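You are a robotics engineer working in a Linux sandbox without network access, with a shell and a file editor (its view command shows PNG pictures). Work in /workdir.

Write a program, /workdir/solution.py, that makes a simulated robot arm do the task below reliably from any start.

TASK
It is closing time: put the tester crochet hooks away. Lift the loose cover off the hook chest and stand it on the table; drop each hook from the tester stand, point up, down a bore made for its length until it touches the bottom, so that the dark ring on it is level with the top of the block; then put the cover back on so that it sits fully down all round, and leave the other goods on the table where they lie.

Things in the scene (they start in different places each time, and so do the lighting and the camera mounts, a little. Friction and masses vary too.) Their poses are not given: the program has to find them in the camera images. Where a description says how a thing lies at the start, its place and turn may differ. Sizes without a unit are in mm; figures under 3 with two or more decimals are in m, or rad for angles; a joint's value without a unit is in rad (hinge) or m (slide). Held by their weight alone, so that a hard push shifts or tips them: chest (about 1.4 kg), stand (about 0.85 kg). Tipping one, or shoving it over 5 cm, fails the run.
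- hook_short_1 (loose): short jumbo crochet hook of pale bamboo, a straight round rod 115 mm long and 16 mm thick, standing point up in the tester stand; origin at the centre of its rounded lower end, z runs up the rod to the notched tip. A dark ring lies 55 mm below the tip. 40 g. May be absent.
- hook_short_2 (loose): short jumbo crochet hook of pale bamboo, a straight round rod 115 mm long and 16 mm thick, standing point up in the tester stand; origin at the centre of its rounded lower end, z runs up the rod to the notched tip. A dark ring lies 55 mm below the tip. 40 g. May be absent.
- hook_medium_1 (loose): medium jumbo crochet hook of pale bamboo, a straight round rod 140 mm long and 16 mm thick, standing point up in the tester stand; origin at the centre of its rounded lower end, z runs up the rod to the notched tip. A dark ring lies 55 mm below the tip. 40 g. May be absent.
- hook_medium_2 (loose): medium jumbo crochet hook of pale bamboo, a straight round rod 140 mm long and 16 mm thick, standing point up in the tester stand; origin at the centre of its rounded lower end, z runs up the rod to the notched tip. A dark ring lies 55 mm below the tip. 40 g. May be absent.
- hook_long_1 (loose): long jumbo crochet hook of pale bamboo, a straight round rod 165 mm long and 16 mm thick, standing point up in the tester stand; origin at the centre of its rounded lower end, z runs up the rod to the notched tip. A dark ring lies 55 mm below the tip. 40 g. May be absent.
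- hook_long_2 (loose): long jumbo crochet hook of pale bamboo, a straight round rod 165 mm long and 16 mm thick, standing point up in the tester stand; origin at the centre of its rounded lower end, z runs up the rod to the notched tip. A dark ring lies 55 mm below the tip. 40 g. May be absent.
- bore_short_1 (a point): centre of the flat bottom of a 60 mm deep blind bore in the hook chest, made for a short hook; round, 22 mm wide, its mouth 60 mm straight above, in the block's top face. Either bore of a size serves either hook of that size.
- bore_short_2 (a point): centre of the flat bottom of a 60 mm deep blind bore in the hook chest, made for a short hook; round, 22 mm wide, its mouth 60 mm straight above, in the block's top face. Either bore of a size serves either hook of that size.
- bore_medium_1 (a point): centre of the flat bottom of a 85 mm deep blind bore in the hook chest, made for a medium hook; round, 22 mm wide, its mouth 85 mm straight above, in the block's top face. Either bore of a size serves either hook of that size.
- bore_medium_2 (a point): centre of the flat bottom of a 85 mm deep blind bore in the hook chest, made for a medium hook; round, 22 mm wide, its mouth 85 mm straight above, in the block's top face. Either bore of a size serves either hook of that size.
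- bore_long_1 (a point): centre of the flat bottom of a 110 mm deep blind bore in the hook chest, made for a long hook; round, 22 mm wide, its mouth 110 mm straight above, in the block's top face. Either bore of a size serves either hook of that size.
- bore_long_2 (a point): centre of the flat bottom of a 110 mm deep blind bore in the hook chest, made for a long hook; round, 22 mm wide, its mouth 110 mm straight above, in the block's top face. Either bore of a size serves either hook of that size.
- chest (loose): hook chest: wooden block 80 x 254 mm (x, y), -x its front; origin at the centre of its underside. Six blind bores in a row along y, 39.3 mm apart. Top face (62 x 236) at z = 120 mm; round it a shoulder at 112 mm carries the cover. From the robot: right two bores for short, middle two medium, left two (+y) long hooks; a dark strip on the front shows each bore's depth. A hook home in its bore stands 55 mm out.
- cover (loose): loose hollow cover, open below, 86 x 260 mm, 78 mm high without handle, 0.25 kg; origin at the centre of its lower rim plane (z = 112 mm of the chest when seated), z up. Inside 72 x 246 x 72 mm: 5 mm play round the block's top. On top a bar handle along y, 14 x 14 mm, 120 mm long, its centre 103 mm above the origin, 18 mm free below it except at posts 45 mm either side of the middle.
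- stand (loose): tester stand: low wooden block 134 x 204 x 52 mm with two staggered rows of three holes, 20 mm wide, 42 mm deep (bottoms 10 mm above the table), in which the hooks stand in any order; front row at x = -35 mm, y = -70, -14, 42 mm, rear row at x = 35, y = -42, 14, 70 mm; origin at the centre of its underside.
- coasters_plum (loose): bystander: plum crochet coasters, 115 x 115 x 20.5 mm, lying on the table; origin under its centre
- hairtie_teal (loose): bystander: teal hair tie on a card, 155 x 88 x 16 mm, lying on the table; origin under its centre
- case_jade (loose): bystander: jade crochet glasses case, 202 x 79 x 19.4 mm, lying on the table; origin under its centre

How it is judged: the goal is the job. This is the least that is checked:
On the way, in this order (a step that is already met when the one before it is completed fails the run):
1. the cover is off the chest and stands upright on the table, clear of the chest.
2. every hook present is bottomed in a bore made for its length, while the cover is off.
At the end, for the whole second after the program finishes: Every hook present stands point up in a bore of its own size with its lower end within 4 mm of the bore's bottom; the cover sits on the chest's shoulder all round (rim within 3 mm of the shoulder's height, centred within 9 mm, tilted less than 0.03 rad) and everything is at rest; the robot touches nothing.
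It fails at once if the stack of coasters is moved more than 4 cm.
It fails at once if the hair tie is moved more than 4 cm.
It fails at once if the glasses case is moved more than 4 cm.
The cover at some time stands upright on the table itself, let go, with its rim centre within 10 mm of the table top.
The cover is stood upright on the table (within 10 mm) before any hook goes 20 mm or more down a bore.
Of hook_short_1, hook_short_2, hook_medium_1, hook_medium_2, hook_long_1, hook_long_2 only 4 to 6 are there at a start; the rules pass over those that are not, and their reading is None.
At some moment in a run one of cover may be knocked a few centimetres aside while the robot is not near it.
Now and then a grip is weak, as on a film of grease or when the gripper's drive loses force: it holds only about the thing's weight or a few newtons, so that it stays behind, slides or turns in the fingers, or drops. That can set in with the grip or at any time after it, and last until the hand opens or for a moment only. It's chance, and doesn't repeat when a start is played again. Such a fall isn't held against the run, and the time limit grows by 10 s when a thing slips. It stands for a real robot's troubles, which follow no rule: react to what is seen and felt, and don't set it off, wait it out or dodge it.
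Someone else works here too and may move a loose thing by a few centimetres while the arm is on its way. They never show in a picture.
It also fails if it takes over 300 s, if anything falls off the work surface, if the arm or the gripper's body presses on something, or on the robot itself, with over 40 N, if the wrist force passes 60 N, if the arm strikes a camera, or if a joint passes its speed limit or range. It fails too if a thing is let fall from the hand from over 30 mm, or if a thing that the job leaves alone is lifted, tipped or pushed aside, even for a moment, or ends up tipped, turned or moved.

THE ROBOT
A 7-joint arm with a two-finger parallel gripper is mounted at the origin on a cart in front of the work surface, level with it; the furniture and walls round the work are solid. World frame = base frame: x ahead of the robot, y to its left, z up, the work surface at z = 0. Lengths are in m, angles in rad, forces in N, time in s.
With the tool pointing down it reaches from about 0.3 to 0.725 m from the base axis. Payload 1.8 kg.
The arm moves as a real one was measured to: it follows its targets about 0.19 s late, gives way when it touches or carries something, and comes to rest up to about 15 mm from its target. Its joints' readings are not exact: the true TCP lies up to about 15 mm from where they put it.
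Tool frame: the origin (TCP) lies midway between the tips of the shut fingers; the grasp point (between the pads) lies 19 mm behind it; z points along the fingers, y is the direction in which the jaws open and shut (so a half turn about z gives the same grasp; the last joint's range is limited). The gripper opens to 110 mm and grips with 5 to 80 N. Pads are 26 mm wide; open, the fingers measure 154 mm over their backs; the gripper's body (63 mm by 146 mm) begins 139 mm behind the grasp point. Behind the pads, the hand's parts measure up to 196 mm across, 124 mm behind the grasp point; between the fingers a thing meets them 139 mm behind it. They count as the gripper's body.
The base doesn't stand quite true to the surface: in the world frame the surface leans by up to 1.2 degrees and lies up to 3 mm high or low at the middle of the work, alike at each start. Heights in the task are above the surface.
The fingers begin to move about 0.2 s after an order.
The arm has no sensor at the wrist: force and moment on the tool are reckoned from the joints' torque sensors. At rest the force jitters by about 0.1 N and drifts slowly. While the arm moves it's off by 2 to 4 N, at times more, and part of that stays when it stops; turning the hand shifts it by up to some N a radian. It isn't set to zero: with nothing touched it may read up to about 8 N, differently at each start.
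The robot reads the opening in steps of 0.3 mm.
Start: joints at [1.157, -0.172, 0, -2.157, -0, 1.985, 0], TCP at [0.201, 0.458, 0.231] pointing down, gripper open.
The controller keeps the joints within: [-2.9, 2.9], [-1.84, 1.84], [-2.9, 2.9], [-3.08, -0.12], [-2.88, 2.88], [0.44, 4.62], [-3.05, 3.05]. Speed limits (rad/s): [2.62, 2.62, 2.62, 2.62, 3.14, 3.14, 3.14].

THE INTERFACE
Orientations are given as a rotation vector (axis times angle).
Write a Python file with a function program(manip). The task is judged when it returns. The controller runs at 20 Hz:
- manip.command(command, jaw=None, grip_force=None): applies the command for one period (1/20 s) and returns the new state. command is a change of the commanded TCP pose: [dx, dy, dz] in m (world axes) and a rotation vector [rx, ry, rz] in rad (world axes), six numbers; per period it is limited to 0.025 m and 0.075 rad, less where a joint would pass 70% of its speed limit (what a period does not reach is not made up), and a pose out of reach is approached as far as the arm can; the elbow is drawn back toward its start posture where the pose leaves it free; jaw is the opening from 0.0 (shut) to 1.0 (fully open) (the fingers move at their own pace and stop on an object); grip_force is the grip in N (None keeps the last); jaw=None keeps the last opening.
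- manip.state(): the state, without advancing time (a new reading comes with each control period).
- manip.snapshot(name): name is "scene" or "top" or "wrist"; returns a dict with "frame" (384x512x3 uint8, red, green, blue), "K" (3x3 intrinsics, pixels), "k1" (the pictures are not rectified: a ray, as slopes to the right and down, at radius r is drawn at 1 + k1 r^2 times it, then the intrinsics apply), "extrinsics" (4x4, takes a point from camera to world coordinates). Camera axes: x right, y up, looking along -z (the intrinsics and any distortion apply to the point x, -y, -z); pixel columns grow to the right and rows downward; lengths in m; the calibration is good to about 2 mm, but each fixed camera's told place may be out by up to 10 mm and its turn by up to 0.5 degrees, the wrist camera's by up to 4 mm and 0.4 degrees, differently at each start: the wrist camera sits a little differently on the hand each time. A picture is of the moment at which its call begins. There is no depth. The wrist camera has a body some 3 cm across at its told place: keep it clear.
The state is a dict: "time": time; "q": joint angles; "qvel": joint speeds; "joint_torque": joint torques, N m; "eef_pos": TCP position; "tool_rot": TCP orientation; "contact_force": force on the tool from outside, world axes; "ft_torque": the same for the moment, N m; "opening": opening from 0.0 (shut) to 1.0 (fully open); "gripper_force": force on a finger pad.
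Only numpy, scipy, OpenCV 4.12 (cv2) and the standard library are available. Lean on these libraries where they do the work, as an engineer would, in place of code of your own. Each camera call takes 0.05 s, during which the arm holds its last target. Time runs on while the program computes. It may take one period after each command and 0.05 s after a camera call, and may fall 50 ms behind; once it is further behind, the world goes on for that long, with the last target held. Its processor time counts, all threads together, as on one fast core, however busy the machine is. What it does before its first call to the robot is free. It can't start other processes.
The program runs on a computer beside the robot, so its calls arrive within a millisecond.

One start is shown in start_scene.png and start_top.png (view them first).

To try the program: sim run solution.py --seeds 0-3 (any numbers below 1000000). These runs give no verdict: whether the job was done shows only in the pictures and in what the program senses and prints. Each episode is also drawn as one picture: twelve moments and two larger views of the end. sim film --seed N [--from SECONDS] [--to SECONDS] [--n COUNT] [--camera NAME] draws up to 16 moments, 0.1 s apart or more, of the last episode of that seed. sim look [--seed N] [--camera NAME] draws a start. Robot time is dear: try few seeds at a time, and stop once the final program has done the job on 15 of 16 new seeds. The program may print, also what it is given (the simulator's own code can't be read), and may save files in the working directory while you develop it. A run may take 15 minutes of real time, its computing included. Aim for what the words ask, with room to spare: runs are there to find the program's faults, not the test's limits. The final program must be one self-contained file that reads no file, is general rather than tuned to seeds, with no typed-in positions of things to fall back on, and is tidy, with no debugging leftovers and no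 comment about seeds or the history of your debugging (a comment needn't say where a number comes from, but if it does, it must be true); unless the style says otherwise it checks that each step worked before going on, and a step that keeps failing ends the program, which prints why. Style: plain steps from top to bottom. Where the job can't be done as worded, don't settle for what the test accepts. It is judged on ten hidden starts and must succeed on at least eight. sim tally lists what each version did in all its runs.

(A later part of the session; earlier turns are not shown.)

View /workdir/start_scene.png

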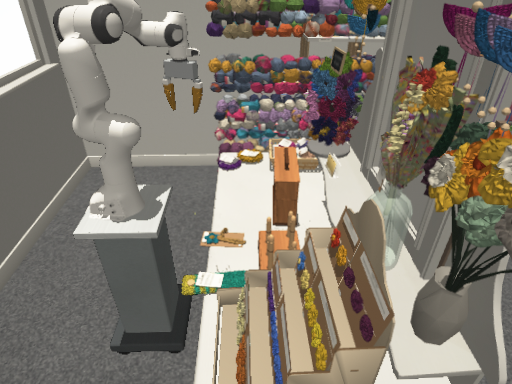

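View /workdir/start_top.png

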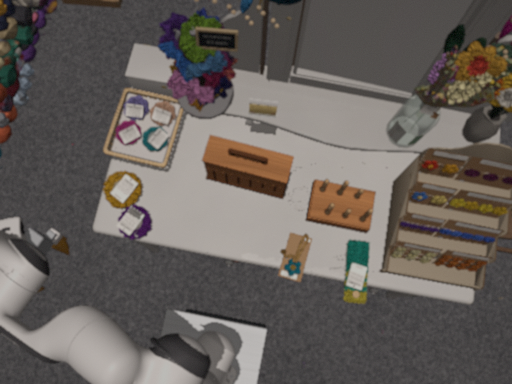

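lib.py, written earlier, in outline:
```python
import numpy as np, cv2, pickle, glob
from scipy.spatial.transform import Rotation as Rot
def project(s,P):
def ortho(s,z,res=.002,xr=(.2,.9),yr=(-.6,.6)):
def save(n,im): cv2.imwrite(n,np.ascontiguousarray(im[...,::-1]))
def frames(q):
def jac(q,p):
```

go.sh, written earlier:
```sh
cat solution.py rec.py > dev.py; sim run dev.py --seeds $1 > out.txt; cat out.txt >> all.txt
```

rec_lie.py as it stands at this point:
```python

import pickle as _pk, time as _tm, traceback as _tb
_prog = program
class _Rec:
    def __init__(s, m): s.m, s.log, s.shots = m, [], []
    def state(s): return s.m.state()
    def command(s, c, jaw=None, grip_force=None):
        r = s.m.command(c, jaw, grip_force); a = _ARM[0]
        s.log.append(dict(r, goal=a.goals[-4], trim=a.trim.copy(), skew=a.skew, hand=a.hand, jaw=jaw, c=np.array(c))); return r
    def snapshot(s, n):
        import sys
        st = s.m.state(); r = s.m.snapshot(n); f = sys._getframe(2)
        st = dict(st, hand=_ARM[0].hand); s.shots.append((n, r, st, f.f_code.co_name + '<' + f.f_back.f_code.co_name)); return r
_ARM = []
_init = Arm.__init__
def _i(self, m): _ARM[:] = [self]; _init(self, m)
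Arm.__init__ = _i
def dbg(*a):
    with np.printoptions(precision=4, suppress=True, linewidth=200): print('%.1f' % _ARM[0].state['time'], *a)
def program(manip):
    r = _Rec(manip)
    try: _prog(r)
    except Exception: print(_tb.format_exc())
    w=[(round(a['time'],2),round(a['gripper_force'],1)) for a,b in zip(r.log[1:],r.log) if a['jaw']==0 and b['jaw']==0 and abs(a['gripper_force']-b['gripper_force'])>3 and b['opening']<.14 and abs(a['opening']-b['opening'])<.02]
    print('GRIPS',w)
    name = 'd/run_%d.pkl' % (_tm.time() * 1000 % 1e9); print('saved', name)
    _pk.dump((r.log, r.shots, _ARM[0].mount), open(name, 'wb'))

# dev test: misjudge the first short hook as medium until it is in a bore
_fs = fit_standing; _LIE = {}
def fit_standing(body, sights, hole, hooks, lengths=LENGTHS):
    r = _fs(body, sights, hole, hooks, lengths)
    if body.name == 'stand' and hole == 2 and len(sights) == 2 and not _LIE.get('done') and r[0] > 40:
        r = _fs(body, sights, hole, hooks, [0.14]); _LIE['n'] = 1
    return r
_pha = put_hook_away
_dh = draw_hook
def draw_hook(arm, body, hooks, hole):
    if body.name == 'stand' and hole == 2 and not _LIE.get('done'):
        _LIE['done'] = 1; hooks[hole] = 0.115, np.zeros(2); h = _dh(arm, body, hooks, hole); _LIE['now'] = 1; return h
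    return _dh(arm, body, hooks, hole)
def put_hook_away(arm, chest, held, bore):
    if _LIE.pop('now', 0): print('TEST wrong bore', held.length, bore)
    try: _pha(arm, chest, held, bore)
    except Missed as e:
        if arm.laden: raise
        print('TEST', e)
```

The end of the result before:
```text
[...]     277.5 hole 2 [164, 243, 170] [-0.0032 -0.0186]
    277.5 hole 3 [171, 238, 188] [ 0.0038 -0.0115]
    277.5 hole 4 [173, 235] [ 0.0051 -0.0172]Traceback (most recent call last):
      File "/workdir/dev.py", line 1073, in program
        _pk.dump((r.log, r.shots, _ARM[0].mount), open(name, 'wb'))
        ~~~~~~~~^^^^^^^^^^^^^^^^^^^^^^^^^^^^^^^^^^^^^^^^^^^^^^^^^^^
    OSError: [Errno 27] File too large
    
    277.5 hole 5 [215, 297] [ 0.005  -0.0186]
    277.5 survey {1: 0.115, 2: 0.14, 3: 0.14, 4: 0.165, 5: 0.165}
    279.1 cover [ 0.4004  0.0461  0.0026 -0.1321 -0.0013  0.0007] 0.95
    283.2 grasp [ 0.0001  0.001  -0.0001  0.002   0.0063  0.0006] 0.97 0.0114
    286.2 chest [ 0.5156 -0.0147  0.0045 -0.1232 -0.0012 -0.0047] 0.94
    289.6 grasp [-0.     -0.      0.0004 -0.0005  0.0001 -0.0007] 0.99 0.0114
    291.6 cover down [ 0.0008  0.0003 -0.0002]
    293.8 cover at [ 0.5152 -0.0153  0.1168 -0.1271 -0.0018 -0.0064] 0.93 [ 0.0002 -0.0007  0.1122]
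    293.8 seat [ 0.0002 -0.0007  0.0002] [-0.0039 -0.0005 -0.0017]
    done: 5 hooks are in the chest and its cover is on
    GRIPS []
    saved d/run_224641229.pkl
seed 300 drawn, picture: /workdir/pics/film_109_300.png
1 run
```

```bash
cd /workdir && rm -f d/run_224641229.pkl && python3 - <<'E'
exec(open('ed.py').read())
rep('''    ring_depth = max(body.top - (floor[2] + length - RING), 0)
''','''    ring_depth = max(body.top + 0.003 - (floor[2] + length - RING), 0)
''')
rep('''    if ring_depth == 0:
        held.centre(arm.look())
''','''    if ring_depth:
        arm.move(over(body.pose, point + [0, 0, ring_depth]), 0.08, within=0.002)
    held.centre(arm.look())
''')
rep('''            if body is chest and hole in bores:
                continue
''','''            if body is chest and hole in bores:  # from close by, it is the right hook after all
                continue
''')
done()
s=open('rec_lie.py').read()
s=s.replace("h = _dh(arm, body, hooks, hole); ","globals()['HOOK_BITE'] = 0.018; h = _dh(arm, body, hooks, hole); globals()['HOOK_BITE'] = 0.042; ")
s+='''
_pha2 = put_hook_away
def put_hook_away(arm, chest, held, bore):
    lie = 'now' in _LIE
    _pha2(arm, chest, held, bore)
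    if lie: held.length = 0.14
'''
open('rec.py','w').write(s)
E
sh go.sh 300; grep -E "^seed|peaks|survey|TEST|moving|putting|sunk|done|stopped" out.txt | cut -c1-150; cp rec_plain.py rec.py
```

```text
seed 300: ran (156.99 s, 5.14 s of it while the program computed)
  peaks (forces smoothed over 0.04 s; joint_speed as a share of its limit): {'wrist_N': 7.23, 'joint_speed': 0.44}
    22.3 survey {0: 0.14, 1: 0.165, 2: 0.14, 4: 0.14, 5: 0.165}
    37.1 sunk 0.0007
    55.1 sunk 0.0012
    TEST wrong bore 0.115 3
    71.2 sunk 0.0037
    87.7 sunk 0.0017
    moving a hook: both bores of that length seem taken
    97.1 survey {0: 0.14}
    101.3 survey {2: 0.14, 3: 0.115, 4: 0.165, 5: 0.165}
    117.5 sunk 0.0049
    134.5 sunk 0.002
    139.5 survey {1: 0.115, 2: 0.14, 3: 0.14, 4: 0.165, 5: 0.165}
    done: 5 hooks are in the chest and its cover is on
seed 300 drawn, picture: /workdir/pics/film_110_300.png
```

```bash
cd /workdir && grep -v "^ *dbg(" withdbg.py > solution.py; grep -nE "dbg|seed|pickle|open\(" solution.py; awk 'length>120' solution.py; python3 - <<'E'
import re,ast
s=open('/workdir/solution.py').read();t=ast.parse(s)
names={n.name for n in ast.walk(t) if isinstance(n,(ast.FunctionDef,ast.ClassDef))}|{n.id for n in ast.walk(t) if isinstance(n,ast.Name)}
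print([n for n in names if len(re.findall(r'\b'+n+r'\b',s))<2])
E
sim run solution.py --seeds 400-407 | tee final3.txt | grep -v drawn | sed 's/peaks.*limit)://'| cut -c1-200
```

```text
['float', 'dict', 'program', 'super', 'bool']
seed 400: ran (145.17 s, 5.08 s of it while the program computed)
   {'wrist_N': 6.45, 'joint_speed': 0.42}; upsets: ['cover knocked at 31.0 s']
  printed:
    moving a hook: the grip on the hook is weak
    done: 5 hooks are in the chest and its cover is on
seed 401: ran (149.12 s, 4.78 s of it while the program computed)
   {'wrist_N': 7.32, 'joint_speed': 0.36}
  printed:
    done: 6 hooks are in the chest and its cover is on
seed 402: ran (113.47 s, 3.82 s of it while the program computed)
   {'wrist_N': 6.22, 'joint_speed': 0.32}
  printed:
    done: 4 hooks are in the chest and its cover is on
seed 403: ran (129.44 s, 3.94 s of it while the program computed)
   {'wrist_N': 5.67, 'joint_speed': 0.35}; upsets: ['cover knocked at 23.2 s']
  printed:
    done: 5 hooks are in the chest and its cover is on
seed 404: ran (138.09 s, 6.09 s of it while the program computed)
   {'wrist_N': 6.23, 'joint_speed': 0.5}; upsets: ['cover knocked at 44.6 s']
  printed:
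    done: 5 hooks are in the chest and its cover is on
seed 405: ran (75.59 s, 3.19 s of it while the program computed)
   {'wrist_N': 6.47, 'joint_speed': 0.31}; upsets: ['cover knocked at 45.7 s']
  printed:
    putting a hook in: the hook cannot be lined up with its bore
    putting a hook in: the hook cannot be lined up with its bore
    putting a hook in: the hook cannot be lined up with its bore
    putting a hook in: the hook caught on the bore's mouth
    stopped: a hook will not go down its bore
seed 406: ran (190.17 s, 10.62 s of it while the program computed)
   {'wrist_N': 7.65, 'joint_speed': 0.45}; upsets: ['cover knocked at 30.4 s']
  printed:
    moving a hook: the grip on the hook is weak
    moving a hook: the grip on the hook is weak
    done: 6 hooks are in the chest and its cover is on
seed 407: ran (109.29 s, 4.24 s of it while the program computed)
   {'wrist_N': 5.93, 'joint_speed': 0.37}; upsets: ['cover knocked at 29.2 s']
  printed:
    done: 4 hooks are in the chest and its cover is on
8 run
```

```bash
cd /workdir && sim film --seed 405 --from 26 --to 75 --n 16 --camera wrist; cp $(ls -t pics/part* | head -1) p405.png; sh go.sh 405; cut -c1-150 out.txt | sed -n '1,2p;/survey/,$p' | head -120
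```

View /workdir/p405.png

```text
picture: /workdir/pics/part_2_405.png
seed 405: ran (71.03 s, 1.83 s of it while the program computed)
  peaks (forces smoothed over 0.04 s; joint_speed as a share of its limit): {'wrist_N': 8.61, 'joint_speed': 0.31}; upsets: ['cover knocked at 45.7 s'
    23.0 survey {0: 0.165, 1: 0.165, 2: 0.115, 3: 0.115, 5: 0.14}
    24.9 stand [ 0.5757 -0.3446  0.0101  0.0128  0.0002 -0.0013] 0.95
    24.9 hole 1 [535] [-0.0058  0.0034]
    26.6 stand refine [ 0.0002  0.0008 -0.0001  0.0046  0.      0.    ] 0.96
    26.6 hole 1 [466, 651, 735] [-0.0073  0.0111]
    26.6 hole 1 [927] [-0.0072  0.008 ]
    28.0 ring [0.0005] [0.3751]
    28.8 ring [0.] [0.3664]
    31.5 chest [ 0.5354 -0.0554  0.0046  0.1451  0.0003 -0.0012] 0.98
    31.5 ring [0.] [0.2526]
    34.1 chest refine [-0.001   0.0019 -0.      0.0016  0.     -0.    ] 0.89
    34.1 ring [0.] [0.3092]
    34.1 foot [ 0.0887 -0.0037] 0.82
    34.1 miss [0.0006 0.0099] [-0.0024  0.0882]
    36.0 chest refine [ 0.001   0.0009  0.     -0.0009  0.     -0.    ] 0.9
    36.0 ring [-0.006] [0.242]
    36.0 foot [ 0.1856 -0.0299] 0.67
    36.0 miss [-0.0046  0.012 ] [-0.0242  0.0942]
    37.7 chest refine [0.0011 0.0008 0.0001 0.0016 0.     0.    ] 0.91
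    37.7 ring [-0.004] [0.241]
    37.7 foot [ 0.239  -0.0502] 0.48
    37.7 miss [-0.0029  0.0067] [-0.0162  0.0527]
    38.6 chest refine [ 0.0008  0.0007  0.0001  0.0009  0.     -0.    ] 0.9
    38.6 ring [-0.002] [0.2473]
    38.6 foot [ 0.3343 -0.0751] 0.64
    38.6 miss [-0.0037  0.0112] [-0.0231  0.0861]
    putting a hook in: the hook cannot be lined up with its bore
    42.0 chest [ 0.5393 -0.052   0.0061  0.154   0.0002 -0.0009] 0.96
    42.0 ring [-0.002] [0.2653]
    44.5 chest refine [-0.001   0.0019  0.     -0.0011  0.     -0.    ] 0.93
    44.5 ring [0.0005] [0.217]
    44.5 foot [ 0.2544 -0.0579] 0.72
    44.5 miss [ 0.0042 -0.0106] [ 0.0204 -0.071 ]
    45.7 chest refine [-0.0009 -0.0002  0.     -0.002   0.     -0.    ] 0.92
    45.7 ring [0.0015] [0.2226]
    45.7 foot [ 0.3262 -0.073 ] 0.73
    45.7 miss [-0.0017  0.0096] [-0.0161  0.0686]
    46.8 chest refine [ 0.0009  0.0005  0.     -0.0034  0.      0.    ] 0.69
    46.8 ring [-0.001] [0.2645]
    46.8 foot [ 0.1118 -0.0089] 0.81
    46.8 miss [ 0.0062 -0.0263] [ 0.063  -0.2042]
    48.7 chest refine [-0.0019 -0.0017 -0.      0.0041  0.     -0.    ] 0.7
    48.7 ring [0.006] [0.3]
    48.7 foot [ 0.1273 -0.0022] 0.66
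    48.7 miss [0.0044 0.0048] [0.0089 0.0165]
    putting a hook in: the hook cannot be lined up with its bore
    52.8 chest [ 0.5374 -0.0539  0.0064  0.1442  0.0002 -0.001 ] 0.89
    52.8 ring [-0.001] [0.2016]
    55.5 chest refine [-0.0012  0.0017 -0.      0.0019 -0.     -0.    ] 0.77
    55.5 ring [0.] [0.2805]
    55.5 foot [0.0166 0.0022] 0.85
    55.5 miss [ 0.0013 -0.0169] [ 0.0038 -0.1094]
    56.5 chest refine [-0.0011 -0.0005 -0.      0.0025  0.     -0.    ] 0.78
    56.5 ring [0.007] [0.3065]
    56.5 foot [0.0636 0.0057] 0.85
    56.5 miss [0.0013 0.0075] [0.0022 0.0478]
    58.2 chest refine [ 0.0005  0.0003  0.     -0.0002 -0.      0.    ] 0.65
    58.2 ring [-0.0035] [0.2708]
    58.2 foot [0.0579 0.0066] 0.73
    58.2 miss [-0.0003 -0.0013] [ 0.0019 -0.0072]
    59.0 touch [-2.2737  1.1006  6.4952] [-0.0011  0.     -0.0041]
    putting a hook in: the hook caught on the bore's mouth
    61.7 chest [ 0.5363 -0.0544  0.0066  0.1429  0.0002 -0.001 ] 0.91
    61.7 ring [0.0005] [0.2152]
    64.1 chest refine [-0.0008  0.0014 -0.      0.0023  0.     -0.    ] 0.75
    64.1 ring [0.] [0.2781]
    64.1 foot [0.1132 0.0056] 0.68
    64.1 miss [0.0017 0.006 ] [0.0013 0.0556]
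    64.9 chest refine [ 0.0006  0.0006  0.     -0.0002  0.      0.    ] 0.8
    64.9 ring [-0.003] [0.2774]
    64.9 foot [0.0121 0.005 ] 0.85
    64.9 miss [-0.0011 -0.0135] [-0.0007 -0.1026]
    65.8 chest refine [-0.0011 -0.0002 -0.      0.003  -0.     -0.    ] 0.75
    65.8 ring [0.0065] [0.2929]
    65.8 foot [0.0675 0.0078] 0.86
    65.8 miss [0.0016 0.0076] [0.003  0.0576]
    67.5 chest refine [ 0.0008 -0.0001  0.      0.0001 -0.      0.    ] 0.74
    67.5 ring [-0.004] [0.2804]
    67.5 foot [0.0223 0.0039] 0.83
    67.5 miss [-0.0007 -0.0063] [-0.0027 -0.0462]
    putting a hook in: the hook cannot be lined up with its bore
    stopped: a hook will not go down its bore
    GRIPS []
    saved d/run_225943219.pkl
seed 405 drawn, picture: /workdir/pics/film_119_405.png
1 run
```

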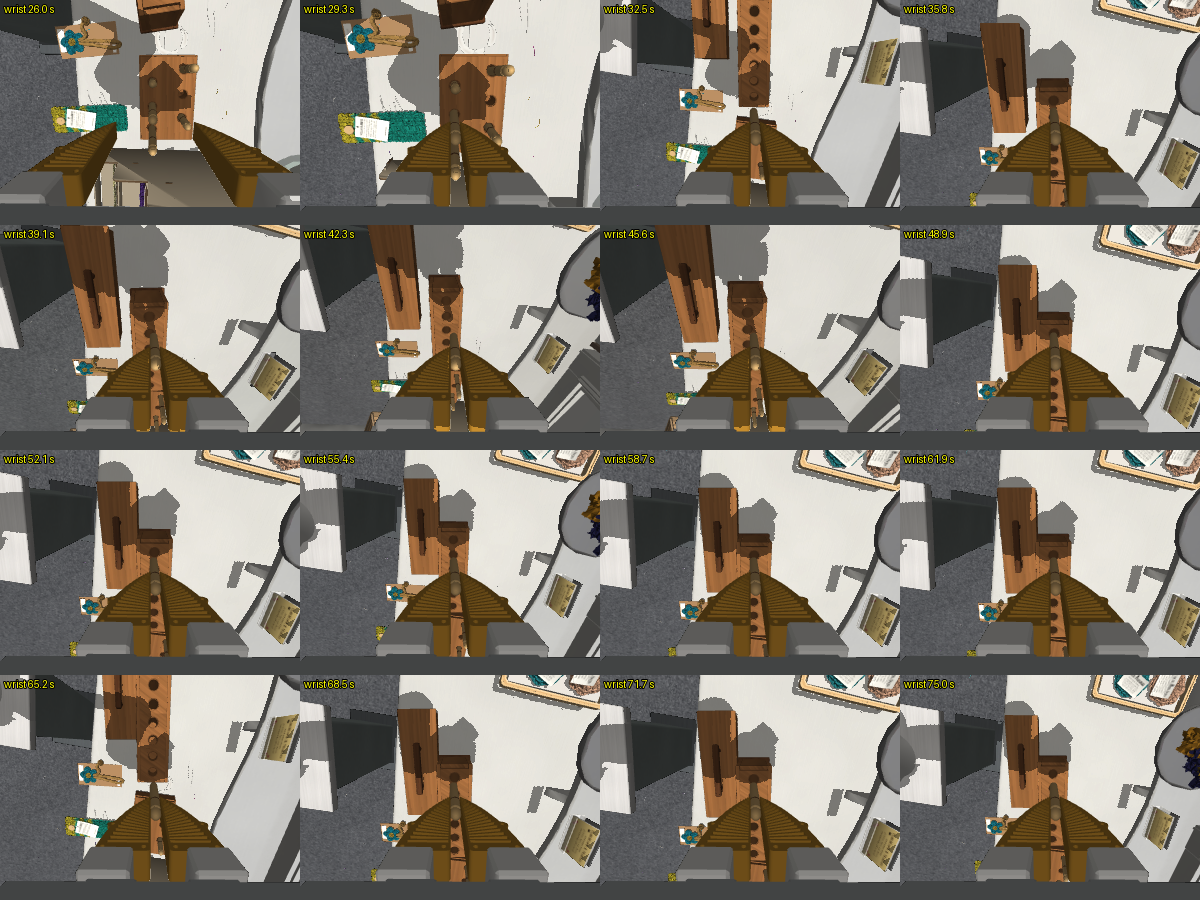

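```bash
cd /workdir && cat > t26.py <<'E'
from lib import *
exec(open('withdbg.py').read())
def dbg(*a): pass
log,shots,mount=pickle.load(open('d/run_225943219.pkl','rb'))
ims=[];ims2=[]
for n,r,st,who in shots:
    t=st['time']
    if round(t,1) in (34.1,36.0,55.5,56.5,64.1,67.5):
        v=WristView(r,st,st['hand'],mount);b=Body('',CHEST,np.array([.535,-.054,.005,.145,0.0003,-.0012]),BORES);b.pose=fit_outline(v,CHEST,b.pose,STILL)[0]
        c=bamboo(v,b);im=(255*np.clip(r['frame']/255.*1.6,0,1)**.7).astype('u1');m=np.repeat(((c+1)*127).astype('u1')[...,None],3,2).copy()
        p=v.project(v.from_tool(PADS+[0,0,.123-.008+.019]))
        cv2.circle(m,tuple(p.astype(int)),1,(255,0,0),-1)
        f=lambda a:cv2.resize(a[110:240,215:295],None,fx=4,fy=4,interpolation=cv2.INTER_CUBIC)
        ims.append(f(im));ims2.append(f(m)); print(r['frame'][int(p[1])-24:int(p[1])+20:4,int(p[0])].tolist())
save('m.png',np.vstack([np.hstack(ims),np.hstack(ims2)]))
E
python3 t26.py
```

View /workdir/m.png

```text
[[65, 52, 47], [93, 74, 61], [82, 67, 55], [77, 63, 57], [76, 64, 57], [85, 76, 61], [89, 78, 60], [85, 73, 56], [81, 71, 54], [84, 72, 57], [86, 74, 60]]
[[71, 59, 51], [73, 61, 52], [82, 65, 54], [76, 64, 52], [79, 68, 56], [89, 78, 62], [92, 79, 65], [91, 78, 61], [86, 70, 54], [89, 77, 59], [84, 73, 55]]
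[[69, 50, 35], [74, 58, 46], [76, 56, 45], [84, 68, 51], [91, 69, 50], [90, 74, 55], [89, 73, 56], [89, 71, 54], [86, 71, 51], [89, 74, 57], [87, 69, 49]]
[[88, 66, 52], [81, 64, 44], [91, 68, 53], [69, 57, 46], [64, 52, 43], [83, 67, 52], [84, 69, 51], [86, 72, 58], [83, 68, 52], [81, 69, 54], [77, 60, 45]]
[[94, 70, 51], [71, 54, 43], [66, 51, 41], [73, 56, 40], [77, 59, 49], [88, 75, 56], [92, 74, 59], [86, 70, 53], [89, 74, 56], [87, 74, 54], [90, 74, 54]]
[[92, 66, 49], [69, 54, 44], [71, 55, 41], [75, 60, 46], [77, 61, 48], [88, 72, 52], [85, 69, 50], [88, 71, 53], [84, 70, 52], [85, 69, 52], [87, 76, 55]]
```

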